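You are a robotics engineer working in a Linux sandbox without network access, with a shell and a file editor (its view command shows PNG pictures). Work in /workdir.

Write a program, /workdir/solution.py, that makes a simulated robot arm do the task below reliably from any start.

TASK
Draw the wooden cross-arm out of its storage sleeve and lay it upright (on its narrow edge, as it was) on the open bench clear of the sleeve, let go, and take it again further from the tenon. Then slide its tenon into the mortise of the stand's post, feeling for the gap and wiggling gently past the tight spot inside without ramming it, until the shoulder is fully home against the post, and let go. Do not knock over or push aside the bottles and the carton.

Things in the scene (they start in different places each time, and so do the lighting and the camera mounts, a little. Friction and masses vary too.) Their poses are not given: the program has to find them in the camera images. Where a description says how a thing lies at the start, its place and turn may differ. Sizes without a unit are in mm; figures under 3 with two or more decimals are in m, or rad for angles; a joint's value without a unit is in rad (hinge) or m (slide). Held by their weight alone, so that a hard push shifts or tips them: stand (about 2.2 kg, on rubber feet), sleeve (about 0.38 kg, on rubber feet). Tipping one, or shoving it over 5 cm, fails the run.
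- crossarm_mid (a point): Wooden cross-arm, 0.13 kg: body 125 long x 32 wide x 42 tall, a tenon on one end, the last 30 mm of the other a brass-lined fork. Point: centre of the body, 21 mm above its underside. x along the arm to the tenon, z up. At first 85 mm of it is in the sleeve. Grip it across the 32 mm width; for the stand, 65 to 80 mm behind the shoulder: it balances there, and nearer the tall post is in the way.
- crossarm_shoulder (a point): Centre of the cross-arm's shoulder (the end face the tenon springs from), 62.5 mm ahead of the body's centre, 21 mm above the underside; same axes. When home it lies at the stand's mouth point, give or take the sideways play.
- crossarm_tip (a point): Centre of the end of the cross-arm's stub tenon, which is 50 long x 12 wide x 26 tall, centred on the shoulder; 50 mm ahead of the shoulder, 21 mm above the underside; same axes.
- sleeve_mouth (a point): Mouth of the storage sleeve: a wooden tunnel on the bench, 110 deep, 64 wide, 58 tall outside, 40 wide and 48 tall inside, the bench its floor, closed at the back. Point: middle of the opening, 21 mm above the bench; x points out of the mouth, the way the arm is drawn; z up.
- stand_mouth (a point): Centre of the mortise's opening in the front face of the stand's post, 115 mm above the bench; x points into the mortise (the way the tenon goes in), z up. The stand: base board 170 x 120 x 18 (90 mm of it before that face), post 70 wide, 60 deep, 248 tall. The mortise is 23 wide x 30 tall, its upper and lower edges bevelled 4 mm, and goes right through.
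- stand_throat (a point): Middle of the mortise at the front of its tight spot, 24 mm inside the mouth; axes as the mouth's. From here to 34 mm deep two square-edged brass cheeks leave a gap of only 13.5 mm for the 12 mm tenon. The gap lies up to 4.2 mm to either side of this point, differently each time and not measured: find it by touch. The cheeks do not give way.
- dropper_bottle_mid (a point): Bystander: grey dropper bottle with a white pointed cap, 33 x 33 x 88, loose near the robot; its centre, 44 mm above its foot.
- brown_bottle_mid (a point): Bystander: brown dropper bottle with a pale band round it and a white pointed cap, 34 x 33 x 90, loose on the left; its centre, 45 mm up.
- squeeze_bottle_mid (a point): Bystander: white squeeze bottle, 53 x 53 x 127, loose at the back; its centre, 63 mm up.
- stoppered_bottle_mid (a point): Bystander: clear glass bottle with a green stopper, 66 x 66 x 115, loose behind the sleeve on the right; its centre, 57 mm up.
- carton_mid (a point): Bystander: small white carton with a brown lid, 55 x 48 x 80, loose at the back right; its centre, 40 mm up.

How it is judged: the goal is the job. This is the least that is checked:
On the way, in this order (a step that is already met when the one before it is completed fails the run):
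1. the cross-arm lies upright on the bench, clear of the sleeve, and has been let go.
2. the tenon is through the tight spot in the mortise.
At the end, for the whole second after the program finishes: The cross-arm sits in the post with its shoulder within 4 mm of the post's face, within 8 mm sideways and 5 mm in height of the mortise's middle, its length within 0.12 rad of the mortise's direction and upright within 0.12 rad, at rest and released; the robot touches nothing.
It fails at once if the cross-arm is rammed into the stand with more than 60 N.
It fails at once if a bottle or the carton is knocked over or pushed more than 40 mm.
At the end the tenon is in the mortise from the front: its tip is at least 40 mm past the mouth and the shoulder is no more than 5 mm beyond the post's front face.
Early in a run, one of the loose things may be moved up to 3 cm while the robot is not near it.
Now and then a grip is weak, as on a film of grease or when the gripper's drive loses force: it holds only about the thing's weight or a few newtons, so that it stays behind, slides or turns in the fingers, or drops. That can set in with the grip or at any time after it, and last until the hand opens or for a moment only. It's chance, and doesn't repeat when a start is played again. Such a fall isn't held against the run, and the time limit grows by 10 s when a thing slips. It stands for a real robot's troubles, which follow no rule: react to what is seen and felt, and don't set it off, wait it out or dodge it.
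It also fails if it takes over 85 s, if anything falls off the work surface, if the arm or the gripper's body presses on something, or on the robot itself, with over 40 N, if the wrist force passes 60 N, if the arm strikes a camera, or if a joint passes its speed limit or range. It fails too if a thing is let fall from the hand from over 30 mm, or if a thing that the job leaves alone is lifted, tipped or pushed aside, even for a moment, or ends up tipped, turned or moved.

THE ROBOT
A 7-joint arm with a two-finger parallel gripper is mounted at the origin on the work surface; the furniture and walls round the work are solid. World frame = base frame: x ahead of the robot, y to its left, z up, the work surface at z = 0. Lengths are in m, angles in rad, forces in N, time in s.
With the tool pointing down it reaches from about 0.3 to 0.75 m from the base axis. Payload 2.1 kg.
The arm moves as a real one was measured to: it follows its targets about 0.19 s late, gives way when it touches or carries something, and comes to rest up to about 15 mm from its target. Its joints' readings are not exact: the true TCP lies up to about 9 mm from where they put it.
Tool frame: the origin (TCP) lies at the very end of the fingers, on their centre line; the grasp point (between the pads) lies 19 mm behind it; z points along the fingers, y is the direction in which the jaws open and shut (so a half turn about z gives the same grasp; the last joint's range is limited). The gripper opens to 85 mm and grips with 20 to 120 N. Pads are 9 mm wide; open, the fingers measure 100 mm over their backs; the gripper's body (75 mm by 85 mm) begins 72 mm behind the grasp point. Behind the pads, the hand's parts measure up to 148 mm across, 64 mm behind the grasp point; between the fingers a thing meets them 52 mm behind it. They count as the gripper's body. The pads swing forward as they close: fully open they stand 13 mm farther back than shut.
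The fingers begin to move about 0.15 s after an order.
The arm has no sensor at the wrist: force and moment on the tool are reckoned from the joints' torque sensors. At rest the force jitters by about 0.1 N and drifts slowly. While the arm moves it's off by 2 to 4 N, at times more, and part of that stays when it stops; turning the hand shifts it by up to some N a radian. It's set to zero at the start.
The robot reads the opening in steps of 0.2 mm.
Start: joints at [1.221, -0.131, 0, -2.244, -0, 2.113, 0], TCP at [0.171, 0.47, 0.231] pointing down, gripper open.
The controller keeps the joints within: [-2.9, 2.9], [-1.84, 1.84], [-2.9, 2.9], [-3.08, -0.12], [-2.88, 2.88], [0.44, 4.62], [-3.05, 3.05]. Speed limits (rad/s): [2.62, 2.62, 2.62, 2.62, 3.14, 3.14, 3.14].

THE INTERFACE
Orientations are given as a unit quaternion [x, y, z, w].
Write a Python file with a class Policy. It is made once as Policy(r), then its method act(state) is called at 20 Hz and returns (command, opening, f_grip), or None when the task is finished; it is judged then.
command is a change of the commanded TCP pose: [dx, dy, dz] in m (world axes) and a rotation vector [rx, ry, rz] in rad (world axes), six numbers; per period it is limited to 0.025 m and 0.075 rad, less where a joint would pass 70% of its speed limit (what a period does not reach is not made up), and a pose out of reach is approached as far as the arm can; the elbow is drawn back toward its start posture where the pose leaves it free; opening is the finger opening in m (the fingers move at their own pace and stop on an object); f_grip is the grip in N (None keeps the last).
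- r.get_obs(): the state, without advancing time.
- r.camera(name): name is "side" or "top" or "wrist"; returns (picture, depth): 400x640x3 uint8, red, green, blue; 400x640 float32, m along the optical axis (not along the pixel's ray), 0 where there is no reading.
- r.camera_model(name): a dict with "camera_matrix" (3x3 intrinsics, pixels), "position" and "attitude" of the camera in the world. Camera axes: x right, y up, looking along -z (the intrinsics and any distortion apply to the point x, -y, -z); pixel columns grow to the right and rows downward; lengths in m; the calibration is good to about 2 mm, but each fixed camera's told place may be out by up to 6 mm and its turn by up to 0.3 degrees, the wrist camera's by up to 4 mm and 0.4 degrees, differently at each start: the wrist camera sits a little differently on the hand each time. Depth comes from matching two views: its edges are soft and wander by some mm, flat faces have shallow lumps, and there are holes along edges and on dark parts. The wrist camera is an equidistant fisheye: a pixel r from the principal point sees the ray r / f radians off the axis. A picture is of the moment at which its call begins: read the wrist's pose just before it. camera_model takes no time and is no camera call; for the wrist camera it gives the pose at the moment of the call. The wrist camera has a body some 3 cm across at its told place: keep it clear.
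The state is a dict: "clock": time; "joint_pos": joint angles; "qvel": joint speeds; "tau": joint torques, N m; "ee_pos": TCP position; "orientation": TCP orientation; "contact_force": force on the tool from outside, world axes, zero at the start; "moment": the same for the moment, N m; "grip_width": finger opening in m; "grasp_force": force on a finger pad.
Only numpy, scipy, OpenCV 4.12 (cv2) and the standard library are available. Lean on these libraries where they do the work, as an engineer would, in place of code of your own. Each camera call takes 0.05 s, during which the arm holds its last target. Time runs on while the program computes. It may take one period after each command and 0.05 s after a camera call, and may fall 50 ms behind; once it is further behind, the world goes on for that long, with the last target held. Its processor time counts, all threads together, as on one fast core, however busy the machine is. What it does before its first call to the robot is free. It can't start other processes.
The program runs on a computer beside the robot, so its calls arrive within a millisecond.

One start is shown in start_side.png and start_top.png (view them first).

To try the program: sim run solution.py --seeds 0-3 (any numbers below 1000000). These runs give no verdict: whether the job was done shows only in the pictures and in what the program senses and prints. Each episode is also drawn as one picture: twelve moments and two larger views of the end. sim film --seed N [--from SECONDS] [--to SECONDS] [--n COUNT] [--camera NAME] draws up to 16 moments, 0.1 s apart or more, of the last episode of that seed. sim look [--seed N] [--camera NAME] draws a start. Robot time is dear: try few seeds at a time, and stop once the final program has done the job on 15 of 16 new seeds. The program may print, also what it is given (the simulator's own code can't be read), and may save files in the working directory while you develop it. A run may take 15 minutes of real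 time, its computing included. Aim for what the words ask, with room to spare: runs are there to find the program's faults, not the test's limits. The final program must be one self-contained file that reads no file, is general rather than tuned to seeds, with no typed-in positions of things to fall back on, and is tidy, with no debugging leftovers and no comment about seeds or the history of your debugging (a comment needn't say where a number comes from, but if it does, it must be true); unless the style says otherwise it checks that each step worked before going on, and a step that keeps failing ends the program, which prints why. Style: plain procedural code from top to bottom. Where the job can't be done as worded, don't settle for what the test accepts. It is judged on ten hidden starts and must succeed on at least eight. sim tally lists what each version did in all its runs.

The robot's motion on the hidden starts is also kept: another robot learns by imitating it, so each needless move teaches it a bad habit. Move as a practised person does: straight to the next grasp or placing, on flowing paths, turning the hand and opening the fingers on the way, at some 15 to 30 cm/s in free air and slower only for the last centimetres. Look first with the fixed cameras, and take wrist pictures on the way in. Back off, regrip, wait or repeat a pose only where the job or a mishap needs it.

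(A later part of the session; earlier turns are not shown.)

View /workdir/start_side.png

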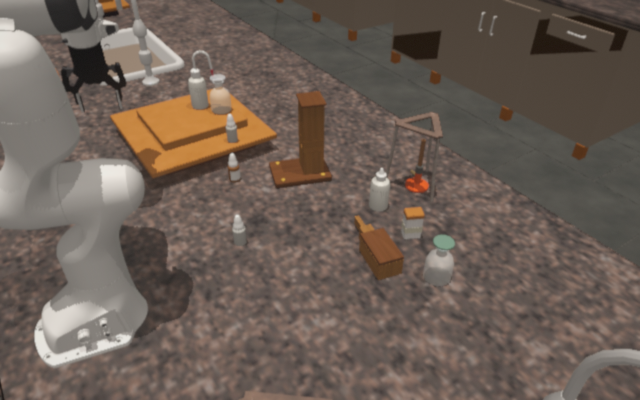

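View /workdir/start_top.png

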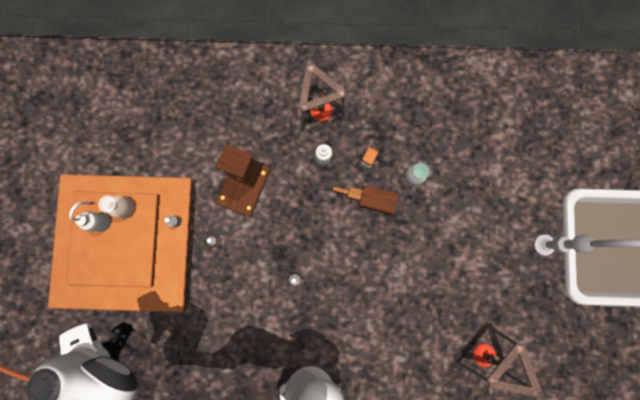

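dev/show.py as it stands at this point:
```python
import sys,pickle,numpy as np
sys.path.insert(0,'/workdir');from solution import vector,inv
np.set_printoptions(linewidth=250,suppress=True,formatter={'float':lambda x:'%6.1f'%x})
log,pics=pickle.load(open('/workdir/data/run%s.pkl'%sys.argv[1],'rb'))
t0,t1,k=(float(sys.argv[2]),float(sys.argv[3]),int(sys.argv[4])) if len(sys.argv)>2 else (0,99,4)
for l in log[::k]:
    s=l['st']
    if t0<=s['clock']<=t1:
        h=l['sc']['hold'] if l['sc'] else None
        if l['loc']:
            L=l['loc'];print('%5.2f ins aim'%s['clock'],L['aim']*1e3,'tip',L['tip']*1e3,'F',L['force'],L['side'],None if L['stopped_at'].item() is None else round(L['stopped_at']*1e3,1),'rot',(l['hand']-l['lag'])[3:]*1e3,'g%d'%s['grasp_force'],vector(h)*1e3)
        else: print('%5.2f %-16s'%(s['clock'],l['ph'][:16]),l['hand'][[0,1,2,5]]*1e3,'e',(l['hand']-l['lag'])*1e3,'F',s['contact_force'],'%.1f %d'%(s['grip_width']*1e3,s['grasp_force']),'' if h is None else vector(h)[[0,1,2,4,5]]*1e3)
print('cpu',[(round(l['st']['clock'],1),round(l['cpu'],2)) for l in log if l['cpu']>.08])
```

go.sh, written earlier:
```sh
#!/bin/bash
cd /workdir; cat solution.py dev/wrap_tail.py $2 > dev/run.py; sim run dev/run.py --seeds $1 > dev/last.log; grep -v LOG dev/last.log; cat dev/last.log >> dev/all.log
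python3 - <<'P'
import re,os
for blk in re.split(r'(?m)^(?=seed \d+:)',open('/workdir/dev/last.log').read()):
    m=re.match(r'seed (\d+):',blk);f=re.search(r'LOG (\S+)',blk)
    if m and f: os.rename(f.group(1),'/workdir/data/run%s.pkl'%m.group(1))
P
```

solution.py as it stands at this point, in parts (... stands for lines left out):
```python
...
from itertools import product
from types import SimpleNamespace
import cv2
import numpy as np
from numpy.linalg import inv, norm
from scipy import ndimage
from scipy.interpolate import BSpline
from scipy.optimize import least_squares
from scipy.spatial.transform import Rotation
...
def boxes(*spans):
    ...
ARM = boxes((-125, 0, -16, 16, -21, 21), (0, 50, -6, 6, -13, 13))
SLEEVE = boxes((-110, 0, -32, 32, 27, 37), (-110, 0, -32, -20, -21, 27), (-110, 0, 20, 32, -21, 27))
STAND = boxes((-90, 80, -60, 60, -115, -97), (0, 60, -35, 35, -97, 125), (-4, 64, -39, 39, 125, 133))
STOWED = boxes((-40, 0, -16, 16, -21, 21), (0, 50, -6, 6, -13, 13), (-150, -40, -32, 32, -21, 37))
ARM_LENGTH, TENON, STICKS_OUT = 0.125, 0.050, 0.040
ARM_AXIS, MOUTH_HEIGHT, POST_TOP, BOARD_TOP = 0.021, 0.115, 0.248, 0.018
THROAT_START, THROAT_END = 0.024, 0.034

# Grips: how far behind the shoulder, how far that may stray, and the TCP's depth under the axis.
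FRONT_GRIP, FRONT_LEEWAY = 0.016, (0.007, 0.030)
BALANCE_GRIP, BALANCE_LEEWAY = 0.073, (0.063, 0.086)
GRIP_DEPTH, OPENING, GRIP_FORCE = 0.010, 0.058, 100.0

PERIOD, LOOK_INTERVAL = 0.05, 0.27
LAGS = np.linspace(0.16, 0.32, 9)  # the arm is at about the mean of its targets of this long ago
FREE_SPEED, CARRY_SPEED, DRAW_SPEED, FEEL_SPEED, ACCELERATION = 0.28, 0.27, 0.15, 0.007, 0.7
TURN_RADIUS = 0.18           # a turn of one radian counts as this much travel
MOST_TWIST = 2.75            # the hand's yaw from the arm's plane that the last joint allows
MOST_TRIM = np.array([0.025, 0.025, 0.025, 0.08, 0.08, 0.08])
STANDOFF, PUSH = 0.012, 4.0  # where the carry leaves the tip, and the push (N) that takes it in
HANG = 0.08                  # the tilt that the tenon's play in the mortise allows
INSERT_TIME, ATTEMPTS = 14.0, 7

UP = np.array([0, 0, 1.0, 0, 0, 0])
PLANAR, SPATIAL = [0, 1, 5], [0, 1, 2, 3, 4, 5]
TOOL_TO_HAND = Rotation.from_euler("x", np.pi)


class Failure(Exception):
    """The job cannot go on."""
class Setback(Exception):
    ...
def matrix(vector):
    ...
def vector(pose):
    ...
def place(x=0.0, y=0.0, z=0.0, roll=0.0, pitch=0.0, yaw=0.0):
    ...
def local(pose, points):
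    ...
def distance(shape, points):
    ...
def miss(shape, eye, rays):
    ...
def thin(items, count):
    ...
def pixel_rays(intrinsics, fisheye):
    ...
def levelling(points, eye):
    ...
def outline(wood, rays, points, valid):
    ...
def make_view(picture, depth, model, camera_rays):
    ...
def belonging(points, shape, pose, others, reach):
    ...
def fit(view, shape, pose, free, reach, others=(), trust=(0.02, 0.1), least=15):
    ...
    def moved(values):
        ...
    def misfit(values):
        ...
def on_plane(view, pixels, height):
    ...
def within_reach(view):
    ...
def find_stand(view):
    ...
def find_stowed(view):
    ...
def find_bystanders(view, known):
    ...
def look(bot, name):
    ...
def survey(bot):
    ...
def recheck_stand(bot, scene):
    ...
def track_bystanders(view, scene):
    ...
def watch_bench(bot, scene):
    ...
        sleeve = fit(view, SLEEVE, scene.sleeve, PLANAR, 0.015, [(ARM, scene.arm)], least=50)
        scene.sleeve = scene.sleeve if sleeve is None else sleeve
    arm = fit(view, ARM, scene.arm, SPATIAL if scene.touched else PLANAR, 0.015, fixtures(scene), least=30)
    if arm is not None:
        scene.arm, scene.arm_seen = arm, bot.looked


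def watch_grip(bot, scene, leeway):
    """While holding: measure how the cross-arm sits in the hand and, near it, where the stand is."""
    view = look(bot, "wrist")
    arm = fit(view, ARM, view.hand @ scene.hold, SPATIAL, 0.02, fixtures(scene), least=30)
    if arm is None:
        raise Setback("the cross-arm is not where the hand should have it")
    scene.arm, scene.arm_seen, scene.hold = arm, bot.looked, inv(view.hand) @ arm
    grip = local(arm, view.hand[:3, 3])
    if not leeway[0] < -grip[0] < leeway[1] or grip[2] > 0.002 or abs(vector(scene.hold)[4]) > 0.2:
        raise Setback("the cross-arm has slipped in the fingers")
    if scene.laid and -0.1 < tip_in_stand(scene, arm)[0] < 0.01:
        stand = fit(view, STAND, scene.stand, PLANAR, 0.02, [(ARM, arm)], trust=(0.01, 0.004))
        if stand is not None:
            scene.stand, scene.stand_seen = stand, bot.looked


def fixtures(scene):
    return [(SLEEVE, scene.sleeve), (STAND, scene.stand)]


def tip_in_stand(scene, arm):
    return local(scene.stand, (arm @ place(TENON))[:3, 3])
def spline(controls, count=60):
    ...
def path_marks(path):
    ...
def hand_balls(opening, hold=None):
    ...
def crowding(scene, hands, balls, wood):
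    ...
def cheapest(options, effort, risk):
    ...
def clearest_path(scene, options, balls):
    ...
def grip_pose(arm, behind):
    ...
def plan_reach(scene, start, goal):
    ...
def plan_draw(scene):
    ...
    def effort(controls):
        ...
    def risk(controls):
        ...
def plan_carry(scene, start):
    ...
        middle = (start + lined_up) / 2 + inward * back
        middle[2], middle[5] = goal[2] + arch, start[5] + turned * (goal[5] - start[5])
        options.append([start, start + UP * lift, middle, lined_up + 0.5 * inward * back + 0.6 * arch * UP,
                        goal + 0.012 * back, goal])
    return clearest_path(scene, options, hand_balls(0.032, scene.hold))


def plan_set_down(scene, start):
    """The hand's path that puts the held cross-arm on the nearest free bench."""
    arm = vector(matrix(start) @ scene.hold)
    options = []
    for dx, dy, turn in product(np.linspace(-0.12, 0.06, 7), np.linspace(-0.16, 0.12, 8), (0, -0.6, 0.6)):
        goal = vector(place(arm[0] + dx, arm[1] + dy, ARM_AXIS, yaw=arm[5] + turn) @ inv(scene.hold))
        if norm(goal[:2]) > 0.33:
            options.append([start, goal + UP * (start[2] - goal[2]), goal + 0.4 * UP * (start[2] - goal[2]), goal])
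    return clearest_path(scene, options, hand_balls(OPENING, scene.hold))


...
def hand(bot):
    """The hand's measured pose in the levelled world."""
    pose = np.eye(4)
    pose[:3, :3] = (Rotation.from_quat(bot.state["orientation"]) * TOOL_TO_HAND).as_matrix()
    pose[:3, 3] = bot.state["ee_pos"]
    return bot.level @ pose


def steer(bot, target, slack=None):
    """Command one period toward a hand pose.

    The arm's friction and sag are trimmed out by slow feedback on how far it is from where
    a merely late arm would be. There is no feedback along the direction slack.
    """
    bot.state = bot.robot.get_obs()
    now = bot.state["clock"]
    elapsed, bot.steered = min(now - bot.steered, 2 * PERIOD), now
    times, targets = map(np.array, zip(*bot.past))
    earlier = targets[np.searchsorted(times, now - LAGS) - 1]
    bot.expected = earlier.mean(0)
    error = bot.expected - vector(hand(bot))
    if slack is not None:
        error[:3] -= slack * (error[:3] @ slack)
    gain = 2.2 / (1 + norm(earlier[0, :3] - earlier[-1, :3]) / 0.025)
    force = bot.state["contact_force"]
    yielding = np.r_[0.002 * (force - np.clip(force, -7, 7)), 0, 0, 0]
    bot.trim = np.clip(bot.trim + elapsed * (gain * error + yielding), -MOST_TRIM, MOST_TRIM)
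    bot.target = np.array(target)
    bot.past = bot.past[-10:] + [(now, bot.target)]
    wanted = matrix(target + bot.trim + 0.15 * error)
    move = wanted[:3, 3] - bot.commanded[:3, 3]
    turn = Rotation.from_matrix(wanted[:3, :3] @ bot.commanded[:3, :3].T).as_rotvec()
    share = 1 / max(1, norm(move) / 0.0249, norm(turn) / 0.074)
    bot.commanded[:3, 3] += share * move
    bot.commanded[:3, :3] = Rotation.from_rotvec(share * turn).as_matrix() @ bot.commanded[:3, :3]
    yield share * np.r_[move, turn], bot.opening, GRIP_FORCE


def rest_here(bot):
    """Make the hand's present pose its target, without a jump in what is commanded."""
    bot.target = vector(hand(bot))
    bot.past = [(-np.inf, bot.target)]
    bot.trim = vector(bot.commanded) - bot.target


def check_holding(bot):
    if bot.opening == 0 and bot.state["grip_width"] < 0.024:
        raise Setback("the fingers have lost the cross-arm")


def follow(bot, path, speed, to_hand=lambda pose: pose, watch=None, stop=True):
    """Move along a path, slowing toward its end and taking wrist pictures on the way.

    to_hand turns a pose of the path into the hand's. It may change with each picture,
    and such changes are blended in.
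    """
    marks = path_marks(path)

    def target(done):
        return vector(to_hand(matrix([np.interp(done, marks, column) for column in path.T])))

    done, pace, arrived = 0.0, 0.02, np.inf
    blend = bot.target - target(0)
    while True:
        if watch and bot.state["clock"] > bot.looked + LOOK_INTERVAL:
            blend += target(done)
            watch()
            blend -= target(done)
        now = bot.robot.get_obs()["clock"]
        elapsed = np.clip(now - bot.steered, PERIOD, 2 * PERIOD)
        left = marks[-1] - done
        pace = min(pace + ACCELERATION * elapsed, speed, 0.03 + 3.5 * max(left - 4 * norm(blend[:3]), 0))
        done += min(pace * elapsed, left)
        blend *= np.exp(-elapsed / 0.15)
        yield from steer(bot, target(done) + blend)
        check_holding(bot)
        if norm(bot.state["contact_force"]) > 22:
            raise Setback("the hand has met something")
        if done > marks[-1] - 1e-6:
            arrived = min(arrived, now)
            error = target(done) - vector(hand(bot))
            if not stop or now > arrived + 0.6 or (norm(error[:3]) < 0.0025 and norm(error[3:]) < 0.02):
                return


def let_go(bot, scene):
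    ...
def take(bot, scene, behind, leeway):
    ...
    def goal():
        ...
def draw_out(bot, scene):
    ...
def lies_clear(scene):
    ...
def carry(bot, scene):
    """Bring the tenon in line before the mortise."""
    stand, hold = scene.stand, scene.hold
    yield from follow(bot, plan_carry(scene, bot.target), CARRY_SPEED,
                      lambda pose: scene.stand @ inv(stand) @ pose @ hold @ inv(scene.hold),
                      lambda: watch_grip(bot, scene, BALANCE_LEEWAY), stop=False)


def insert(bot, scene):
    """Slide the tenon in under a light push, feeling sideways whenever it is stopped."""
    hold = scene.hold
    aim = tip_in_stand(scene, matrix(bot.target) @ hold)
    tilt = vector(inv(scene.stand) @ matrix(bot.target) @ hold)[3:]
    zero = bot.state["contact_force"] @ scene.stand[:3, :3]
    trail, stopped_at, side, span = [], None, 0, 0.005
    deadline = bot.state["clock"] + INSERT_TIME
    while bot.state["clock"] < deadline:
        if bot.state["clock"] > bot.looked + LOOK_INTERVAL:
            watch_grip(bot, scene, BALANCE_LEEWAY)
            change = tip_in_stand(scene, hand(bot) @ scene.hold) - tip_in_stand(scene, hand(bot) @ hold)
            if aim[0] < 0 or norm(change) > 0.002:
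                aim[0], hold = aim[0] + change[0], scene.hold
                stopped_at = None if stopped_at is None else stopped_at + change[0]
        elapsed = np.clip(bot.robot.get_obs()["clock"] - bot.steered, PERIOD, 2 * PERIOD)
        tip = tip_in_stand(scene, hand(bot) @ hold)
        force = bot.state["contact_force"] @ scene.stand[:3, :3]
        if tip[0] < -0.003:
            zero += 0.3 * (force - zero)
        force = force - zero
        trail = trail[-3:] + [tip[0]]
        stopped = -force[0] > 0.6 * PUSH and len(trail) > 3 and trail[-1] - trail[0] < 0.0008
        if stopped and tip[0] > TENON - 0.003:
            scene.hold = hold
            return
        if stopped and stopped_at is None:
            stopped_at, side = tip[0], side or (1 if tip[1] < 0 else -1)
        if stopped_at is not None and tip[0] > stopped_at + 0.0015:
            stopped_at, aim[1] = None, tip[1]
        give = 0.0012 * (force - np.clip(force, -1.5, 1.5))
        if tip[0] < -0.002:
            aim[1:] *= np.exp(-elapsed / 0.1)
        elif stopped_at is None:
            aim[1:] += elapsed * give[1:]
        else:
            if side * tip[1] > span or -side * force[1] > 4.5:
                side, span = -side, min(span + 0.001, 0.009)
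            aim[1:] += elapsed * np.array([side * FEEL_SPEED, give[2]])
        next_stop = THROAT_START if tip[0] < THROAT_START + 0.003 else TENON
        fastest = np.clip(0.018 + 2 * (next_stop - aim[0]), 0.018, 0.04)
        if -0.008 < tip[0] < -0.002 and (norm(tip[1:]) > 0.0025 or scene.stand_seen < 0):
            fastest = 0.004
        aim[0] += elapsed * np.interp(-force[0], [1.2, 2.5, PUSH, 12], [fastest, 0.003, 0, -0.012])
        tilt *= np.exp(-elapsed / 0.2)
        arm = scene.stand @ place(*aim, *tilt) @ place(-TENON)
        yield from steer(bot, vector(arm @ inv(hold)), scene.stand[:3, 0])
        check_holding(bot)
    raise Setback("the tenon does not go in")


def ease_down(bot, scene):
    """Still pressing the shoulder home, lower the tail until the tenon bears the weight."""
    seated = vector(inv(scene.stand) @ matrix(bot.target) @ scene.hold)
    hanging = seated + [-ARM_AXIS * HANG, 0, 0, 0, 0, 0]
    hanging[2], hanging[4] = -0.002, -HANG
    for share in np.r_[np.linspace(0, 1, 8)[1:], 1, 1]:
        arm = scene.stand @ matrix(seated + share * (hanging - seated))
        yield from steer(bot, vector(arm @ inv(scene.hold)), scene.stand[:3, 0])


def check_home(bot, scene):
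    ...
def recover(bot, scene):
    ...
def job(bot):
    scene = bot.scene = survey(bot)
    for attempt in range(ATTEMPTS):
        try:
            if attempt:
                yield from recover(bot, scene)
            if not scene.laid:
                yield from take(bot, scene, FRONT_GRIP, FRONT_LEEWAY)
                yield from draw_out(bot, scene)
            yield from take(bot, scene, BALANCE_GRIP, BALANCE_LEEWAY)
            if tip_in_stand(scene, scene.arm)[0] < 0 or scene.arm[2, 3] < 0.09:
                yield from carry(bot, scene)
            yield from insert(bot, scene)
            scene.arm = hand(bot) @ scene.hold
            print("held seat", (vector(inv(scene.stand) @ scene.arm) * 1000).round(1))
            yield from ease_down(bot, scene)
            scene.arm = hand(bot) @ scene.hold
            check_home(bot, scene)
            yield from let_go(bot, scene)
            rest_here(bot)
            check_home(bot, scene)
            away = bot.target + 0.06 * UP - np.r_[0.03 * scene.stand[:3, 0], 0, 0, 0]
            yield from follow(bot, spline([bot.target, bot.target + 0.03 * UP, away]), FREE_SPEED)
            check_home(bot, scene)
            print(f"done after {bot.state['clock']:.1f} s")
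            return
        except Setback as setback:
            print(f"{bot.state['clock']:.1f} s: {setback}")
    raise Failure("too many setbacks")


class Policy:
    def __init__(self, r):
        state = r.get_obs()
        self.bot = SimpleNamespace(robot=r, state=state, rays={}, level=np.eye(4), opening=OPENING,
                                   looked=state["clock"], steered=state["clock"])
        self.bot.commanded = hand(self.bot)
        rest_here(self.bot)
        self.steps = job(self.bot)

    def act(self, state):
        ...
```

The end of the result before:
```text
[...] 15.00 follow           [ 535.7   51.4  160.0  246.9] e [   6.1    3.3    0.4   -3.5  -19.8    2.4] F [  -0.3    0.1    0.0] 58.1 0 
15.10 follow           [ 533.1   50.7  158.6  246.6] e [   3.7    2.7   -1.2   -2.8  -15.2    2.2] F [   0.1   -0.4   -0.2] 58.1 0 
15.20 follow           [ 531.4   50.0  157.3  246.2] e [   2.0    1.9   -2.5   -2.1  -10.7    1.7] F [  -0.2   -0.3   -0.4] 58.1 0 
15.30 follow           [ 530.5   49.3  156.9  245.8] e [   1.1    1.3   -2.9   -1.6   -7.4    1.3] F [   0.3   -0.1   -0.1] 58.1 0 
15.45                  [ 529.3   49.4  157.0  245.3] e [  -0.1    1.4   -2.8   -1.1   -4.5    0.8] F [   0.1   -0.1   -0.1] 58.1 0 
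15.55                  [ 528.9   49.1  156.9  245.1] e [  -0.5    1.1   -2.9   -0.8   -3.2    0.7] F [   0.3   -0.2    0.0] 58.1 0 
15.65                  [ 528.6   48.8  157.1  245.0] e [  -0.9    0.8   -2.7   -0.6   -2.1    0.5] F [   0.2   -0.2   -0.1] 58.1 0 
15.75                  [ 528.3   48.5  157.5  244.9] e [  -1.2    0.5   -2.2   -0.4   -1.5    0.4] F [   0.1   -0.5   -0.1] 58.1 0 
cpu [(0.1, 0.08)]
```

```bash
cd /workdir/dev; cat > id2.py <<'E'
import sys,pickle,numpy as np
sys.path.insert(0,'/workdir');from solution import *
np.set_printoptions(precision=2,suppress=True,linewidth=200)
def jac(q,p):
    A=[0,0,0,.0825,-.0825,0,.088];D=[.333,0,.316,0,.384,0,0];al=np.array([0,-1,1,1,-1,1,1])*np.pi/2;T=np.eye(4);J=[]
    for a_,d,l,x in zip(A,D,al,q):
        T=T@place(a_,roll=l)@place(z=d,yaw=x);J.append(np.r_[np.cross(T[:3,2],p-T[:3,3]),T[:3,2]])
    return np.array(J).T
W=np.array([1,1,1,.25,.25,.25])
for n in (9,14,0):
    log,_=pickle.load(open('../data/run%d.pkl'%n,'rb'));log=log[:-1];t=np.array([l['st']['clock'] for l in log])
    u=np.array([l['target']+l['trim']+.15*(l['lag']-l['hand']) for l in log])
    X=[];Y=[];X2=[];V=[]
    for i,l in enumerate(log):
        s=l['st']
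        if t[i]<.6 or not(l['ph'].endswith('follow')):continue
        c=matrix(u[np.searchsorted(t,t[i]-LAGS)-1].mean(0));Rm=(Rotation.from_quat(s['orientation'])*TOOL_TO_HAND)
        e=np.r_[s['ee_pos']-c[:3,3],(Rm*Rotation.from_matrix(c[:3,:3]).inv()).as_rotvec()]
        J=jac(s['joint_pos'],s['ee_pos'])
        if np.abs(s['qvel']).max()<.03:continue
        v=(u[np.searchsorted(t,t[i]-.16)-1]-u[np.searchsorted(t,t[i]-.31)-1])/.15
        qr=np.linalg.pinv(J)@v
        X.append(np.c_[J*np.tanh(s['qvel']/.02),J*s['qvel'],J]*W[:,None]);Y.append(e*W);X2.append(np.c_[J*np.tanh(qr/.02),J*qr,J]*W[:,None])
    Y=np.array(Y)
    for nm,XX in(('meas',X),('ref',X2)):
      for cols in (range(21),range(7)):
        A=np.vstack(XX)[:,cols];c=np.linalg.solve(A.T@A+1e-3*np.eye(A.shape[1]),A.T@Y.ravel());r=(Y.ravel()-A@c).reshape(-1,6)
        print(n,nm,c*1e3,'\n      rms',np.sqrt((Y**2).mean(0))/W*1e3,'->',np.sqrt((r**2).mean(0))/W*1e3)
E
python3 id2.py
```

```text
9 meas [ -1.06  -6.46  -0.16  -7.   -14.8  -15.15 -16.16  31.71 -24.07  33.8  -14.51  50.3   -9.05  30.32  -9.88   6.18   9.39   0.8    2.87   0.21  -6.57] 
      rms [ 6.78  5.5   4.32 15.35 14.02 17.36] -> [ 3.18  3.22  2.52  8.66  9.78 13.39]
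9 meas [  4.81 -14.38   6.65  -9.01  -0.7  -16.62  -2.89] 
      rms [ 6.78  5.5   4.32 15.35 14.02 17.36] -> [ 3.74  3.99  3.6  12.31 12.24 16.78]
9 ref [  3.82  -3.13  -1.98  -5.46 -11.45  -7.23  -4.91  11.73 -26.56  33.41 -17.78  33.7  -19.69  14.64 -20.98   5.46  19.65  -1.78   5.61   2.89  -6.72] 
      rms [ 6.78  5.5   4.32 15.35 14.02 17.36] -> [ 4.44  3.4   2.53 10.21 11.66 15.01]
9 ref [  6.25 -11.3    3.27  -8.2   -1.59 -10.12   0.93] 
      rms [ 6.78  5.5   4.32 15.35 14.02 17.36] -> [ 5.09  4.77  3.75 13.95 13.36 16.66]
14 meas [ -1.72  -1.94  -2.89  -4.79 -12.71  -8.36 -12.    44.56 -29.81  35.47 -24.94  42.85 -38.93  28.24   0.6    9.8    0.32   5.56  -1.5   -2.4    3.67] 
      rms [ 7.18  4.    4.5  11.72 13.95 12.26] -> [ 2.97  2.41  2.67 10.5   8.42  6.42]
14 meas [  6.65  -8.51   3.19  -8.39  -3.56 -12.45  -2.28] 
      rms [ 7.18  4.    4.5  11.72 13.95 12.26] -> [ 4.12  3.35  4.53 11.08 10.76 10.01]
14 ref [  0.86  -3.11   1.92  -5.72  -9.91  -9.4  -10.35  27.84 -25.78  20.07 -25.28  23.98  -9.81  23.84 -10.32   9.31  10.04   4.36  -1.18  -1.46   5.23] 
      rms [ 7.18  4.    4.5  11.72 13.95 12.26] -> [ 3.65  2.87  2.6  10.69 10.04  7.64]
14 ref [  6.45 -10.15   4.66  -9.95  -2.13 -10.5   -0.6 ] 
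      rms [ 7.18  4.    4.5  11.72 13.95 12.26] -> [ 4.74  3.2   4.42 11.13 11.89 10.65]
0 meas [ -2.43  -3.64  -1.86  -7.31  -7.99 -12.51  -8.39  43.88 -28.95  31.81  -9.9   31.54 -29.14  19.03  -7.5    9.57   7.85   4.65   6.97   0.93  -3.87] 
      rms [ 5.85  4.31  4.45 13.9  14.06 13.99] -> [2.72 2.12 2.31 8.14 8.06 7.  ]
0 meas [  4.83 -11.01   3.54  -9.13  -4.76 -14.77  -1.03] 
      rms [ 5.85  4.31  4.45 13.9  14.06 13.99] -> [ 3.84  2.9   3.72 11.32  9.86 12.7 ]
0 ref [ -1.31  -0.82   0.04  -5.57  -4.84  -2.87  -6.46  36.16 -35.4   25.62 -12.16  18.17 -66.11  15.67 -15.92   9.22  14.63   3.89   7.31   0.77  -2.83] 
      rms [ 5.85  4.31  4.45 13.9  14.06 13.99] -> [ 3.38  2.35  2.37  8.79 12.23  8.32]
0 ref [ 3.9  -7.4   4.82 -7.94 -1.97 -8.5  -0.4 ] 
      rms [ 5.85  4.31  4.45 13.9  14.06 13.99] -> [ 4.39  3.4   4.17 12.47 13.78 13.04]
```

```bash
cd /workdir; cat > dev/ed.py <<'E'
class Ed:
    def __init__(s): s.a=open('/workdir/solution.py').read()
    def rep(s,x,y):
        assert s.a.count(x)==1,(s.a.count(x),x);s.a=s.a.replace(x,y)
    def between(s,x,y,new):
        i=s.a.index(x);j=s.a.index(y,i);s.a=s.a[:i]+new+s.a[j:]
    def save(s): open('/workdir/solution.py','w').write(s.a)
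E
cd dev; python3 - <<'E'
from ed import Ed
e=Ed();rep=e.rep;between=e.between
between('HANG = ','INSERT_TIME','')
rep('''UP = np.array''','''# The arm's links (offset, twist, rise), and per joint its friction (rad) and its extra lateness (s).
LINKS = np.array([[0, 0, 0, 0.0825, -0.0825, 0, 0.088], np.radians([0, -90, 90, 90, -90, 90, 90]),
                  [0.333, 0, 0.316, 0, 0.384, 0, 0]])
FRICTION = np.array([0.002, 0.004, 0.002, 0.006, 0.009, 0.010, 0.010])
LATENESS = np.array([-0.03, 0.025, -0.03, 0.02, -0.03, 0.025, -0.025])

UP = np.array''')
rep('''def steer(''','''def jacobian(state):
    frame, columns = np.eye(4), []
    for offset, twist, rise, angle in zip(*LINKS, state["joint_pos"]):
        frame = frame @ place(offset, roll=twist) @ place(z=rise, yaw=angle)
        columns.append(np.r_[np.cross(frame[:3, 2], state["ee_pos"] - frame[:3, 3]), frame[:3, 2]])
    return np.transpose(columns)


def difference(after, before):
    """The shift and the rotation vector, in world axes, from one pose to another."""
    return np.r_[after[:3, 3] - before[:3, 3], Rotation.from_matrix(after[:3, :3] @ before[:3, :3].T).as_rotvec()]


def shifted(pose, step):
    pose = pose.copy()
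    pose[:3, :3], pose[:3, 3] = Rotation.from_rotvec(step[3:]).as_matrix() @ pose[:3, :3], pose[:3, 3] + step[:3]
    return pose


def lead(bot, target, elapsed):
    """What to add to a moving target so that the joints' friction and uneven lateness cancel."""
    rates = jacobian(bot.state)
    turned = np.linalg.pinv(rates) @ difference(matrix(target), matrix(bot.target))
    bot.drag = np.clip(bot.drag + turned / 0.003, -1, 1)
    bot.joint_speed += 0.5 * (turned / max(elapsed, PERIOD) - bot.joint_speed)
    return rates @ (FRICTION * bot.drag + LATENESS * bot.joint_speed)


def steer(''')
between('''    bot.target = np.array(target)
    bot.past''','def check_holding','''    wanted = shifted(matrix(target + bot.trim + 0.15 * error), lead(bot, target, elapsed))
    bot.target = np.array(target)
    bot.past = bot.past[-10:] + [(now, bot.target)]
    command = difference(wanted, bot.commanded)
    command /= max(1, norm(command[:3]) / 0.0249, norm(command[3:]) / 0.074)
    bot.commanded = shifted(bot.commanded, command)
    yield command, bot.opening, GRIP_FORCE


def rest_here(bot):
    """Make the hand's present pose its target."""
    bot.target = vector(hand(bot))
    bot.past = [(-np.inf, bot.target)]


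''')
rep("The arm's friction and sag are trimmed out by slow feedback on how far it is from where\n    a merely late arm would be.","The arm's sag is trimmed out by slow feedback on how far it is from where a merely\n    late arm would be.")
rep('''looked=state["clock"], steered=state["clock"])''','''looked=state["clock"], steered=state["clock"],
                                   trim=np.zeros(6), drag=np.zeros(7), joint_speed=np.zeros(7))''')
rep("watch=None, stop=True):","watch=None, within=0.004):")
rep("if not stop or now > arrived + 0.6 or (norm(error[:3]) < 0.0025 and norm(error[3:]) < 0.02):","if now > arrived + 0.6 or max(norm(error[:3]), TURN_RADIUS * norm(error[3:])) < within:")
rep("and such changes are blended in.\n","and such changes are blended in. The move ends when the hand is within reach of the end.\n")
rep("BALANCE_LEEWAY), stop=False)","BALANCE_LEEWAY), within=np.inf)")
rep('''            raise Setback("the hand has met''','''            rest_here(bot)
            raise Setback("the hand has met''')
# finding a fallen arm
rep('''def fixtures(''','''def find_arm(view, scene):
    """The cross-arm wherever it has got to: the wood near its last place that is nothing else."""
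    points = view.surface[norm(view.surface[:, :2] - (scene.arm @ place(-0.06))[:2, 3], axis=1) < 0.25]
    for shape, pose in fixtures(scene):
        points = points[distance(shape, local(pose, points)) > 0.008]
    beside = norm(points[:, None, :2] - scene.bystanders[:, :2], axis=2) - scene.bystanders[:, 2]
    points = points[((beside > 0.015) | (points[:, 2:] > scene.bystanders[:, 3] + 0.02)).all(1)]
    if len(points) < 30:
        return None
    points = points[norm(points - np.median(points, axis=0), axis=1) < 0.11]
    if len(points) < 30:
        return None
    centre = points.mean(0)
    axis = np.linalg.svd(points - centre, full_matrices=False)[2][0]
    axis *= np.sign(axis @ scene.arm[:3, 0])
    rear = centre + axis * (((points - centre) @ axis).min() - 0.004)
    line = place(*rear, pitch=-np.arcsin(axis[2]), yaw=np.arctan2(axis[1], axis[0]))
    fits = [fit(view, ARM, line @ place(ARM_LENGTH, 0, -0.018, roll=roll), SPATIAL, 0.025, fixtures(scene), least=30)
            for roll in (0, np.pi / 2)]
    fits = [arm for arm in fits if arm is not None]
    return min(fits, key=lambda arm: np.abs(distance(ARM, local(arm, points))).clip(0, 0.005).mean(), default=None)


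def fixtures(''')
between('def ease_down(','class Policy','''def release_home(bot, scene):
    """Let go while still pressing the shoulder home, and see that the cross-arm stays there."""
    pressed = vector(inv(scene.stand) @ hand(bot) @ scene.hold)
    scene.arm = hand(bot) @ scene.hold
    yield from let_go(bot, scene)
    rest_here(bot)
    watch_bench(bot, scene)
    seat = vector(inv(scene.stand) @ scene.arm)
    gap = pressed[0] - seat[0]
    if scene.arm_seen < bot.looked or gap > 0.0034 or abs(seat[2]) > 0.006 or np.abs(seat[3:]).max() > 0.125:
        raise Setback("the cross-arm has not stayed home")
    print(f"home: shoulder {gap * 1000:.1f} mm from the post, hanging by {-seat[4]:.3f} rad")
    back = np.r_[-scene.stand[:3, 0], 0, 0, 0]
    yield from follow(bot, spline([bot.target, bot.target + 0.03 * UP, bot.target + 0.06 * UP + 0.03 * back]),
                      FREE_SPEED, within=0.01)


def in_mortise(scene, depth):
    tip = tip_in_stand(scene, scene.arm)
    return depth < tip[0] < TENON + 0.01 and norm(tip[1:]) < 0.015


def put_down(bot, scene):
    """Bring a badly held cross-arm to rest, so that it can be let go and taken afresh."""
    def watch():
        watch_grip(bot, scene, (0, ARM_LENGTH), steady=False)

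    if in_mortise(scene, THROAT_END):
        return
    if in_mortise(scene, -0.01):
        out = np.r_[-scene.stand[:3, 0], 0, 0, 0] * (tip_in_stand(scene, scene.arm)[0] + 0.015)
        yield from follow(bot, spline([bot.target, bot.target + out / 2, bot.target + out]), DRAW_SPEED,
                          watch=watch, within=0.012)
    ends = np.array([(scene.arm @ place(x))[2, 3] for x in (-ARM_LENGTH, 0)]) - ARM_AXIS
    if scene.laid and ends.min() > 0.012:
        hold = scene.hold
        yield from follow(bot, plan_set_down(scene, bot.target), CARRY_SPEED,
                          lambda pose: pose + np.outer([0, 0, 1, 0], [0, 0, 0, hold[2, 3] - scene.hold[2, 3]]), watch)
    elif ends.min() > 0.003:
        down = -ends.min() * UP
        start = vector(hand(bot))
        yield from follow(bot, spline([start, start + down / 2, start + down]), DRAW_SPEED)


def recover(bot, scene):
    """After a setback: get the cross-arm out of the hand and to rest, and find where it is."""
    if bot.opening == 0:
        view = look(bot, "wrist")
        arm = fit(view, ARM, view.hand @ scene.hold, SPATIAL, 0.02, fixtures(scene), least=30)
        arm = find_arm(view, scene) if arm is None else arm
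        if arm is not None and bot.state["grip_width"] > 0.024:
            scene.arm, scene.hold = arm, inv(view.hand) @ arm
            yield from put_down(bot, scene)
        yield from let_go(bot, scene)
    for height in (None, 0.15, 0.24):
        if height:
            above = vector(grip_pose(scene.arm, 0.02 if height > 0.2 else 0.06)) * [1, 1, 0, 0, 0, 1] + height * UP
            yield from follow(bot, plan_lookout(scene, bot.target, above), FREE_SPEED, within=0.02)
        seen = []
        for _ in range(4):
            yield from steer(bot, bot.target)
            seen.append(find_arm(look(bot, "wrist"), scene))
            if seen[-1] is None:
                break
            if len(seen) > 1 and norm(difference(*seen[-2:])[:3]) < 0.003:
                scene.arm, scene.arm_seen = seen[-1], bot.looked
                if scene.arm[2, 2] < 0.7:
                    raise Failure("the cross-arm has fallen on its side")
                scene.laid = scene.laid or lies_clear(scene)
                return
    raise Failure("the cross-arm is nowhere to be seen")


def job(bot):
    scene = survey(bot)
    for attempt in range(ATTEMPTS):
        try:
            if attempt:
                yield from recover(bot, scene)
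            if not scene.laid:
                yield from take(bot, scene, FRONT_GRIP, FRONT_LEEWAY)
                yield from draw_out(bot, scene)
            yield from take(bot, scene, BALANCE_GRIP, BALANCE_LEEWAY)
            if not in_mortise(scene, 0):
                yield from carry(bot, scene)
            yield from insert(bot, scene)
            yield from release_home(bot, scene)
            return
        except Setback as setback:
            print(f"{bot.state['clock']:.1f} s: {setback}")
    raise Failure(f"still not done after {ATTEMPTS} attempts")


''')
rep('''def plan_set_down(''','''def plan_lookout(scene, start, goal):
    """The hand's path up to a pose from which to look for the cross-arm."""
    options = []
    for inward in (0, 0.05, 0.1, 0.15):
        end = goal - inward * np.r_[goal[:2] / norm(goal[:2]), 0, 0, 0, 0]
        options.append([start, start + UP * max(goal[2] - start[2], 0), end])
    return clearest_path(scene, options, hand_balls(OPENING))


def plan_set_down(''')
rep("def watch_grip(bot, scene, leeway):","def watch_grip(bot, scene, leeway, steady=True):")
rep("if not leeway[0] < -grip[0] < leeway[1] or grip[2] > 0.002 or abs(vector(scene.hold)[4]) > 0.2:","if not leeway[0] < -grip[0] < leeway[1] or steady and (grip[2] > 0.002 or abs(vector(scene.hold)[4]) > 0.2):")
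rep("(0.063, 0.086)","(0.062, 0.086)")
rep("if stopped and tip[0] > TENON - 0.003:","if (stopped or slid) and tip[0] > TENON - 0.0045:")
rep('''        if bot.state["clock"] > bot.looked + LOOK_INTERVAL:
            watch_grip(bot, scene, BALANCE_LEEWAY)
''','''        slid = False
        if bot.state["clock"] > bot.looked + LOOK_INTERVAL:
            watch_grip(bot, scene, BALANCE_LEEWAY)
''')
rep("aim[0], hold = aim[0] + change[0], scene.hold","aim[0], hold, slid = aim[0] + change[0], scene.hold, change[0] < -0.003")
rep('''            aim[1:] += elapsed * give[1:]
''','''            aim[1:] += elapsed * give[1:]
            if tip[0] > THROAT_END and aim[2] > -0.001:
                aim[2] -= elapsed * 0.003
''')
e.save()
E
cat >> wrap_tail.py <<'E'
_act=Policy.act
def _a(s,st):
    c=_act(s,st)
    if c is None:
        L=s.log;ev=[];on=None
        for l in L:
            w=l['sc'] and l['sc']['hold'] is not None and l['st']['grasp_force']<70
            if w and on is None:on=[l['st']['clock'],l['ph'],l['st']['grasp_force']]
            if w:on[2]=min(on[2],l['st']['grasp_force'])
            if not w and on: ev.append('%.1f-%.1f %s %dN'%(on[0],l['st']['clock'],on[1],on[2]));on=None
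        E=np.array([l['hand']-l['lag'] for l in L if l['ph'].endswith('follow')])
        ins=[l for l in L if l['loc']];ent=[l['loc']['tip'] for l in ins if l['loc']['tip'][0]>-.002][:1]
        marks=[];p=None
        for l in L:
            k=l['ph'].split('/')[0]
            if k!=p:marks.append('%s@%.1f'%(k,l['st']['clock']));p=k
        print(' '.join(marks));print('weak',ev,'rms',(np.sqrt((E**2).mean(0))*1e3).round(1),'minz %.1f'%(min(l['hand'][2] for l in L)*1e3),'entry',np.round(np.array(ent)*1e3,1),'tip',(ins[-1]['loc']['tip']*1e3).round(1) if ins else None,'Fmax',np.abs([l['loc']['force'] for l in ins]).max(0).round(1) if ins else None)
    return c
Policy.act=_a
np.set_printoptions(suppress=True,linewidth=200)
E
./go.sh 14,1,2,4;  python3 show.py 14 0 99 3
```

```text
seed 14: ran (16.87 s, 1.43 s of it while the program computed)
  peaks (forces smoothed over 0.04 s; joint_speed as a share of its limit): {'wrist_N': 7.51, 'joint_speed': 0.35}
  printed:
    home: shoulder 3.0 mm from the post, hanging by 0.097 rad
    take@0.1 draw_out@4.2 take@6.6 carry@7.9 insert@9.6 release_home@13.2 @14.2
    weak [] rms [ 3.8  3.4  4.   9.3 11.   7.5] minz 7.1 entry [[-1.8  0.4  0.1]] tip [47.7  2.2 -0.3] Fmax [3.6 2.7 3.8]
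seed 1: ran (26.71 s, 2.11 s of it while the program computed)
  peaks (forces smoothed over 0.04 s; joint_speed as a share of its limit): {'wrist_N': 8.11, 'joint_speed': 0.42}
  printed:
    5.0 s: the cross-arm is not where the hand should have it
    19.9 s: the cross-arm has not stayed home
    home: shoulder 3.2 mm from the post, hanging by 0.104 rad
    take@0.1 draw_out@4.5 recover@5.1 take@5.5 draw_out@6.8 take@8.2 carry@9.3 insert@11.4 release_home@19.7 recover@20.0 take@20.2 insert@21.3 release_home@22.4 @23.4
    weak [] rms [ 4.3  3.2  4.5 11.2 12.2  8.1] minz 6.9 entry [[ 0.9 -0.5  0.6]] tip [49.1 -1.9 -2.5] Fmax [4.7 4.8 3. ]
seed 2: ran (15.47 s, 1.18 s of it while the program computed)
  peaks (forces smoothed over 0.04 s; joint_speed as a share of its limit): {'wrist_N': 8.04, 'joint_speed': 0.57}
  printed:
    home: shoulder 2.9 mm from the post, hanging by 0.108 rad
    take@0.1 draw_out@4.0 take@5.8 carry@7.0 insert@9.2 release_home@11.9 @13.0
    weak ['7.5-7.7 carry/follow 12N'] rms [ 3.9  2.6  3.5  7.8 10.7 17.9] minz 7.6 entry [[-1.  -3.5  0.9]] tip [48.9 -0.3 -2.2] Fmax [2.2 0.8 1.2]
seed 4: ran (16.58 s, 1.28 s of it while the program computed)
  peaks (forces smoothed over 0.04 s; joint_speed as a share of its limit): {'wrist_N': 8.37, 'joint_speed': 0.49}
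  printed:
    home: shoulder 3.1 mm from the post, hanging by 0.096 rad
    take@0.1 draw_out@4.5 take@6.5 carry@7.9 insert@10.3 release_home@13.0 @14.1
    weak ['4.7-6.2 draw_out/follow 37N'] rms [ 4.1  2.9  4.2  9.6 12.8 10.7] minz 7.6 entry [[-1.8 -2.9  1.1]] tip [48.6 -0.7 -1.8] Fmax [1.8 1.6 2.4]
seed 1 drawn, picture: /workdir/pics/film_30_1.png
seed 2 drawn, picture: /workdir/pics/film_30_2.png
seed 4 drawn, picture: /workdir/pics/film_30_4.png
seed 14 drawn, picture: /workdir/pics/film_30_14.png
4 run
 0.11 take/follow      [ 171.3  469.5  230.7 1221.0] e [  -0.0    0.0    0.0   -0.0   -0.0    0.0] F [   0.1    0.0   -0.0] 85.4 0 
 0.26 take/follow      [ 171.8  468.8  230.2 1220.6] e [   0.5   -0.7   -0.5    0.2    1.1   -0.4] F [  -0.5    0.5    0.4] 85.4 0 
 0.46 take/follow      [ 179.9  454.5  226.9 1226.3] e [  -2.9    1.9   -2.7   15.7   15.3   -2.2] F [  -0.1    1.6   -0.5] 58.5 0 
 0.66 take/follow      [ 210.8  414.8  224.3 1243.1] e [   3.3   -1.7   -2.7    9.7   20.0   -1.8] F [  -0.7    2.0   -1.0] 58.1 0 
 0.81 take/follow      [ 235.0  379.5  224.4 1252.6] e [   4.1   -2.7   -0.2   11.9   14.7   -7.6] F [  -0.4    0.9   -0.6] 58.1 0 
 1.01 take/follow      [ 266.3  330.5  223.2 1275.3] e [   2.1   -3.1    1.9   11.7    6.9   -6.8] F [   1.4   -1.7   -1.1] 58.1 0 
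 1.16 take/follow      [ 286.2  298.5  220.1 1292.7] e [  -1.5   -0.5    1.4   11.5    3.1   -4.9] F [  -0.1    0.8    0.8] 58.1 0 
 1.36 take/follow      [ 317.7  253.0  214.9 1312.4] e [  -1.5   -0.0    0.7   11.6   -2.8   -5.9] F [   0.2    1.1   -0.4] 58.1 0 
 1.56 take/follow      [ 349.2  208.3  209.6 1337.5] e [   0.4   -1.4    1.0    7.7   -9.1   -0.3] F [  -0.4    0.5   -0.5] 58.1 0 
 1.71 take/follow      [ 369.3  176.0  205.8 1350.8] e [  -2.9    0.6    2.3    6.8  -16.1   -2.5] F [  -0.1    1.3    0.1] 58.1 0 
 1.91 take/follow      [ 401.0  130.8  197.0 1373.6] e [  -5.0    4.8    2.5   -2.1  -27.3   -1.9] F [   0.2   -1.3   -1.3] 58.1 0 
 2.06 take/follow      [ 424.4   97.5  191.1 1382.9] e [  -1.5    1.5    2.5   -9.3  -23.6   -2.5] F [  -1.1    2.2    0.7] 58.1 0 
 2.26 take/follow      [ 458.0   42.8  180.8 1390.1] e [  -2.3    2.8    3.9  -16.3  -10.2    1.3] F [  -1.5    0.3   -0.3] 58.1 0 
 2.46 take/follow      [ 488.1   -2.2  168.8 1395.7] e [   0.1    0.7    2.9  -11.5  -19.4   -4.1] F [  -1.0    1.1   -0.9] 58.1 0 
 2.61 take/follow      [ 509.2  -36.0  158.0 1404.5] e [  -0.9    1.4    2.0   -9.8  -11.0   -6.9] F [  -0.5    0.4    0.2] 58.1 0 
 2.81 take/follow      [ 539.5  -84.2  140.9 1425.4] e [  -1.1    0.1    1.8  -10.2   -1.6   -5.9] F [  -0.1   -0.6   -0.1] 58.1 0 
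 2.96 take/follow      [ 558.0 -115.7  122.9 1439.2] e [  -1.0   -2.8   -2.0   -6.5    8.7   -4.3] F [  -0.1    0.5    1.9] 58.1 0 
 3.16 take/follow      [ 566.4 -138.8   71.1 1450.1] e [  -9.9    0.5  -10.2    9.5   12.8   -2.5] F [   0.7   -0.0   -0.7] 58.1 0 
 3.36 take/follow      [ 567.7 -139.7   26.3 1456.5] e [  -8.9   -0.6  -15.7   17.9   14.0    2.4] F [  -0.0    0.5   -1.1] 58.1 0 
 3.51 take/follow      [ 569.2 -137.1   13.9 1458.8] e [  -7.4    1.8   -9.9   19.2    8.8    3.5] F [   0.0    0.5   -0.8] 58.1 0 
 3.71 take             [ 576.4 -136.0   13.0 1458.8] e [  -0.7    2.9   -0.1    5.2   -3.3   -0.1] F [  -0.5    0.6   -1.3] 58.1 0 
 3.91 take             [ 580.0 -136.4   13.8 1455.7] e [   2.7    2.4    2.8   -1.6  -12.3   -4.9] F [  -0.7    0.6   -0.5] 52.0 0 
 4.06 take             [ 580.7 -136.2   13.2 1457.3] e [   3.4    2.6    2.2   -3.7  -15.2   -4.0] F [  -5.2    1.7    5.4] 30.2 54 
 4.26 draw_out/follow  [ 581.6 -136.5   13.7 1468.3] e [   4.2    2.3    2.7   -5.4  -14.0    7.0] F [  -1.2    0.2    2.6] 28.9 99 [  12.9    2.0    7.3   24.7    1.1]
 4.46 draw_out/follow  [ 584.9 -124.2   13.8 1448.9] e [   3.6    0.4    0.4   -1.7   -8.3   -8.4] F [   0.4   -1.3    1.4] 28.9 99 [  13.1    2.0    7.4   16.6   -3.2]
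 4.61 draw_out/follow  [ 591.0 -105.6   15.7 1420.0] e [   3.6    0.1   -0.5   -0.9   -1.9  -10.4] F [  -1.5   -0.6    0.6] 28.9 99 [  13.1    2.0    7.4   16.6   -3.2]
 4.81 draw_out/follow  [ 601.3  -84.6   19.1 1332.7] e [  -0.3   -0.3   -2.7   -3.3   15.7    2.6] F [  -0.2    1.5   -2.2] 28.9 99 [  13.1    2.0    7.3   20.0   -3.7]
 4.96 draw_out/follow  [ 610.8  -75.0   24.2 1244.7] e [  -1.6    1.2   -1.8   -5.9   14.0    3.6] F [   0.1    1.0   -2.2] 28.9 99 [  13.1    2.0    7.3   20.0   -3.7]
 5.16 draw_out/follow  [ 625.1  -66.4   32.2 1131.1] e [  -2.4   -2.5   -0.1   -9.4   16.3   19.8] F [   0.5    0.2   -2.1] 28.9 99 [  13.1    2.1    7.3   16.4   -1.2]
 5.36 draw_out/follow  [ 630.2  -54.7   33.9 1008.1] e [  -2.8   -6.0   -1.6    5.7   11.2   -9.3] F [   0.1   -0.2   -3.7] 28.9 99 [  13.5    2.0    7.3   15.0   -1.7]
 5.51 draw_out/follow  [ 634.6  -47.9   35.0  919.3] e [   0.2   -5.3   -1.5    8.1    5.4   -3.2] F [   0.3   -0.9   -3.0] 28.9 99 [  13.5    2.0    7.3   15.0   -1.7]
 5.71 draw_out/follow  [ 635.8  -38.3   33.2  783.7] e [   1.3    1.1   -3.1   16.3    1.6    8.6] F [   0.5   -0.0   -3.2] 28.9 99 [  13.4    1.9    7.3   14.0   -3.5]
 5.86 draw_out/follow  [ 632.3  -34.3   29.0  707.5] e [  -1.8    3.9   -3.2   16.7    7.6   12.7] F [   0.3   -0.6   -2.0] 28.9 99 [  13.4    1.9    7.3   14.0   -3.5]
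 6.06 draw_out/follow  [ 628.9  -29.2   18.5  654.1] e [  -4.6    7.5   -1.2   10.7  -11.7   21.0] F [   0.5   -0.5    1.6] 28.9 99 [  13.4    2.0    7.3   15.0   -1.9]
 6.26 draw_out/follow  [ 632.4  -32.0   15.4  630.7] e [  -1.0    4.3    1.3   -0.2  -12.9    3.2] F [   0.2    1.2   -0.7] 28.9 99 [  13.3    1.9    7.3   15.7   -4.8]
 6.41 draw_out/let_go  [ 634.1  -34.9   14.7  624.7] e [   0.8    1.3    1.2   -7.8   -9.1   -2.1] F [  -0.4    0.5   -0.9] 28.9 99 
 6.61 take/follow      [ 634.8  -37.8   15.0  625.4] e [   1.4   -1.6    1.5  -13.9   -2.1   -2.7] F [  -0.4    0.6    0.1] 49.7 0 
 6.76 take/follow      [ 634.8  -41.0   15.2  626.2] e [   1.4   -4.8    1.7  -17.0    1.4   -1.8] F [  -0.1    2.0    0.2] 58.1 0 
 6.96 take/follow      [ 621.2  -54.7    9.5  617.2] e [   4.9   -6.8   -3.1   -8.9   13.7   -8.9] F [  -0.9    0.3   -1.0] 58.1 0 
 7.11 take/follow      [ 605.6  -65.8    7.1  614.1] e [   3.9   -8.0   -4.8    1.1   20.4  -10.5] F [  -1.5   -0.0   -1.6] 58.1 0 
 7.31 take/follow      [ 591.7  -73.0    9.8  615.2] e [   4.0   -5.6   -1.4    4.4   15.2   -8.2] F [  -0.2   -0.3   -0.5] 58.1 0 
 7.46 take             [ 587.9  -71.8   12.0  618.9] e [   3.1   -2.3    0.9    4.3    9.5   -4.2] F [  -0.4    0.0   -0.9] 58.1 0 
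 7.66 take             [ 586.2  -68.8   12.3  626.2] e [   1.6    0.9    1.1    3.7    4.4    3.2] F [  -0.6    0.1   -1.6] 52.0 0 
 7.81 take             [ 586.0  -69.0   11.9  628.5] e [   1.4    0.8    0.7    1.6    1.5    5.6] F [  -1.9    0.2   -1.6] 30.2 55 
 8.01 carry/follow     [ 584.6  -69.4   12.4  630.7] e [   0.0    0.3    1.3    2.1   -0.0    7.7] F [   0.1    0.4   -1.5] 29.0 99 [  71.8    1.3    9.2   -6.0   -8.4]
 8.21 carry/follow     [ 582.9  -67.8   20.5  618.8] e [  -0.6    1.4   -2.8    1.4    0.0   -1.9] F [   0.7    0.9   -3.9] 29.0 99 [  71.8    1.5    8.8   -0.2   -6.6]
 8.36 carry/follow     [ 579.0  -64.9   44.5  600.7] e [   1.2    2.0   -2.8    2.9   -3.0   -8.3] F [  -0.2    1.0   -3.0] 29.0 99 [  71.8    1.5    8.8   -0.2   -6.6]
 8.56 carry/follow     [ 556.4  -57.1   97.0  546.3] e [   5.1   -0.7    3.9    5.1   -3.8   -7.8] F [   0.5    0.7   -1.6] 29.0 99 [  71.8    1.3    9.0   -1.7   -8.6]
 8.71 carry/follow     [ 529.4  -46.4  129.8  497.3] e [   0.5    0.7   11.4    8.2   -4.2  -10.7] F [   0.3    0.1   -0.5] 29.0 99 [  71.8    1.3    9.0   -1.7   -8.6]
 8.91 carry/follow     [ 487.8  -21.4  156.1  418.9] e [   0.0    3.2    6.0    9.2   -4.4    5.9] F [  -1.0    0.8   -1.8] 29.0 99 [  71.8    1.6    8.9   -1.6   -5.4]
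 9.11 carry/follow     [ 455.9   11.5  148.5  308.9] e [  -4.7    6.8   -0.2    5.6    3.9   -1.7] F [  -1.5    1.1   -1.9] 29.0 99 [  71.9    1.3    9.2   -5.8   -8.6]
 9.26 carry/follow     [ 456.8   30.4  131.4  266.9] e [  -2.9    4.2    1.4    1.6   -1.1   16.8] F [  -1.3    1.5   -1.7] 29.0 99 [  71.9    1.3    9.2   -5.8   -8.6]
 9.46 carry/follow     [ 474.4   35.2  112.7  244.8] e [  -7.4    1.8    0.5    1.8    0.8   -1.8] F [   0.1    0.0   -1.7] 29.0 99 [  71.8    1.8    8.9   -1.0   -3.0]
 9.61 ins aim [  -8.1    0.1   -0.1] tip [ -24.0    1.0   -0.5] F [   0.1   -0.4    0.5] 0 None rot [   1.5    3.1   -6.9] g99 [  71.8    1.8    8.9    9.3   -1.0   -3.0]
 9.81 ins aim [  -0.2    0.0   -0.0] tip [ -13.6   -1.5   -0.3] F [  -0.5   -0.2   -0.1] 0 None rot [   0.3    1.2   -4.8] g99 [  71.7    1.3    9.4   10.9   -6.2   -7.7]
10.01 ins aim [   7.8    0.0   -0.0] tip [  -7.5   -0.5    0.1] F [  -0.3    0.2   -0.1] 0 None rot [   1.0   -5.9   -2.1] g99 [  71.7    1.5    9.3   10.8   -6.7   -6.6]
10.16 ins aim [  13.8    0.0   -0.0] tip [  -0.1    0.4   -0.1] F [   0.0   -0.1    0.0] 0 None rot [   1.1   -6.8   -1.1] g99 [  71.7    1.5    9.3   10.8   -6.7   -6.6]
10.36 ins aim [  20.5    0.0   -0.0] tip [   7.3    0.1    0.0] F [  -0.1   -0.8    0.0] 0 None rot [   1.0   -4.4   -1.5] g99 [  71.7    1.6    9.1   11.2   -4.3   -5.6]
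10.51 ins aim [  23.9    0.0   -0.0] tip [  12.8   -0.2   -0.0] F [  -0.1   -1.0    0.1] 0 None rot [   0.9   -3.2   -1.9] g99 [  71.7    1.6    9.1   11.2   -4.3   -5.6]
10.71 ins aim [  27.5    0.0   -0.0] tip [  18.9   -0.0   -0.2] F [   0.1   -0.9    0.3] 0 None rot [   1.3   -2.0   -1.5] g99 [  71.8    1.9    8.7   11.9    1.7   -2.3]
10.91 ins aim [  30.8    0.0   -0.0] tip [  21.9    0.0   -0.3] F [  -1.5   -0.5    0.7] 0 None rot [   1.6    1.8   -1.5] g99 [  71.9    2.5    8.9   11.1   -2.8    2.9]
11.06 ins aim [  32.2    0.0    0.0] tip [  21.9   -0.0   -0.5] F [  -2.2   -0.1    1.0] 0 None rot [   2.0    6.0   -1.5] g99 [  71.9    2.5    8.9   11.1   -2.8    2.9]
11.26 ins aim [  32.6    1.4    0.0] tip [  22.0    0.0   -0.7] F [  -3.4   -0.2    1.5] 1 22.0 rot [   2.7    7.9   -1.8] g99 [  71.8    2.1    8.8   12.2    0.8   -0.3]
11.41 ins aim [  32.8    2.5    0.0] tip [  22.1    0.1   -0.7] F [  -3.4   -0.5    1.4] 1 22.0 rot [   2.7    7.8   -2.7] g99 [  71.8    2.1    8.8   12.2    0.8   -0.3]
11.61 ins aim [  33.0    3.9    0.0] tip [  22.1    0.3   -0.7] F [  -3.6   -1.1    1.6] 1 22.0 rot [   2.8    8.0   -4.7] g99 [  71.8    2.2    9.1    9.9   -5.4   -0.1]
11.81 ins aim [  33.2    5.3    0.0] tip [  22.2    0.5   -0.6] F [  -3.3   -1.6    1.5] 1 22.0 rot [   2.8    7.3   -5.4] g99 [  71.7    2.1    9.2   10.3   -5.4   -1.9]
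11.96 ins aim [  35.9    2.5    0.0] tip [  23.9    2.5    0.2] F [   0.3   -2.1   -0.8] 1 None rot [   1.4    5.9   -6.2] g99 [  71.7    2.1    9.2   10.3   -5.4   -1.9]
12.16 ins aim [  39.5    2.5    0.0] tip [  25.7    2.2   -0.2] F [   0.3   -0.9   -0.5] 1 None rot [   0.1    5.4   -5.1] g99 [  71.7    1.9    8.9    9.2   -0.5   -3.1]
12.31 ins aim [  44.0    2.5    0.0] tip [  28.2    2.1   -0.1] F [   0.1   -1.1   -0.5] 1 None rot [  -0.2    3.9   -4.7] g99 [  71.7    1.9    8.9    9.2   -0.5   -3.1]
12.51 ins aim [  49.3    2.5    0.0] tip [  32.8    2.1   -0.1] F [   0.6   -1.2   -0.5] 1 None rot [  -0.5    1.1   -3.8] g99 [  71.9    2.2    9.1    7.4   -5.1   -0.2]
12.71 ins aim [  52.9    2.4   -0.6] tip [  37.6    2.1    0.0] F [   0.9   -1.8   -0.4] 1 None rot [  -1.0   -3.0   -2.5] g99 [  71.7    1.6    9.2    9.3   -5.3   -5.9]
12.86 ins aim [  55.6    2.4   -1.0] tip [  43.0    2.2   -0.0] F [   0.7   -0.8    0.6] 1 None rot [  -1.4   -5.3   -1.7] g99 [  71.7    1.6    9.2    9.3   -5.3   -5.9]
13.06 ins aim [  58.6    2.4   -1.0] tip [  47.6    2.2   -0.1] F [  -2.2   -0.7    3.8] 1 None rot [  -1.9   -7.7   -0.7] g99 [  71.9    1.6    8.8    8.6    0.4   -5.0]
13.21 release_home/let [ 555.8   54.0  105.3  243.7] e [  -8.7   -2.3    0.2   -1.6   -4.6   -0.7] F [  -3.6    0.3   -0.3] 29.0 99 
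13.36 release_home/let [ 555.9   54.0  105.4  243.7] e [ -10.5   -2.7    0.3   -1.3   -1.8   -0.8] F [  -5.0    0.0    0.4] 29.0 99 
13.56 release_home/fol [ 563.5   57.9  107.0  248.7] e [   5.3    2.8    1.4   -0.3   -6.3    3.7] F [  -1.1    1.2   -0.7] 57.0 0 
13.71 release_home/fol [ 566.2   59.5  110.5  251.0] e [   8.1    4.5    2.9   -0.9  -10.7    6.0] F [  -0.1    0.6   -1.5] 58.1 0 
13.86 release_home/fol [ 558.9   58.2  124.4  252.0] e [   4.5    4.0   -1.2    0.0    1.2    6.9] F [  -0.7    1.2   -1.6] 58.1 0 
14.01 release_home/fol [ 548.9   56.4  145.6  252.9] e [   4.7    4.7   -1.1   -0.4    0.8    7.9] F [   0.7    0.9    0.3] 58.1 0 
14.16 release_home/fol [ 538.7   53.8  160.5  252.0] e [   3.0    4.1    2.3   -1.0   -3.3    6.9] F [   0.5    1.4   -0.3] 58.1 0 
cpu [(0.1, 0.12), (4.2, 0.09)]
```

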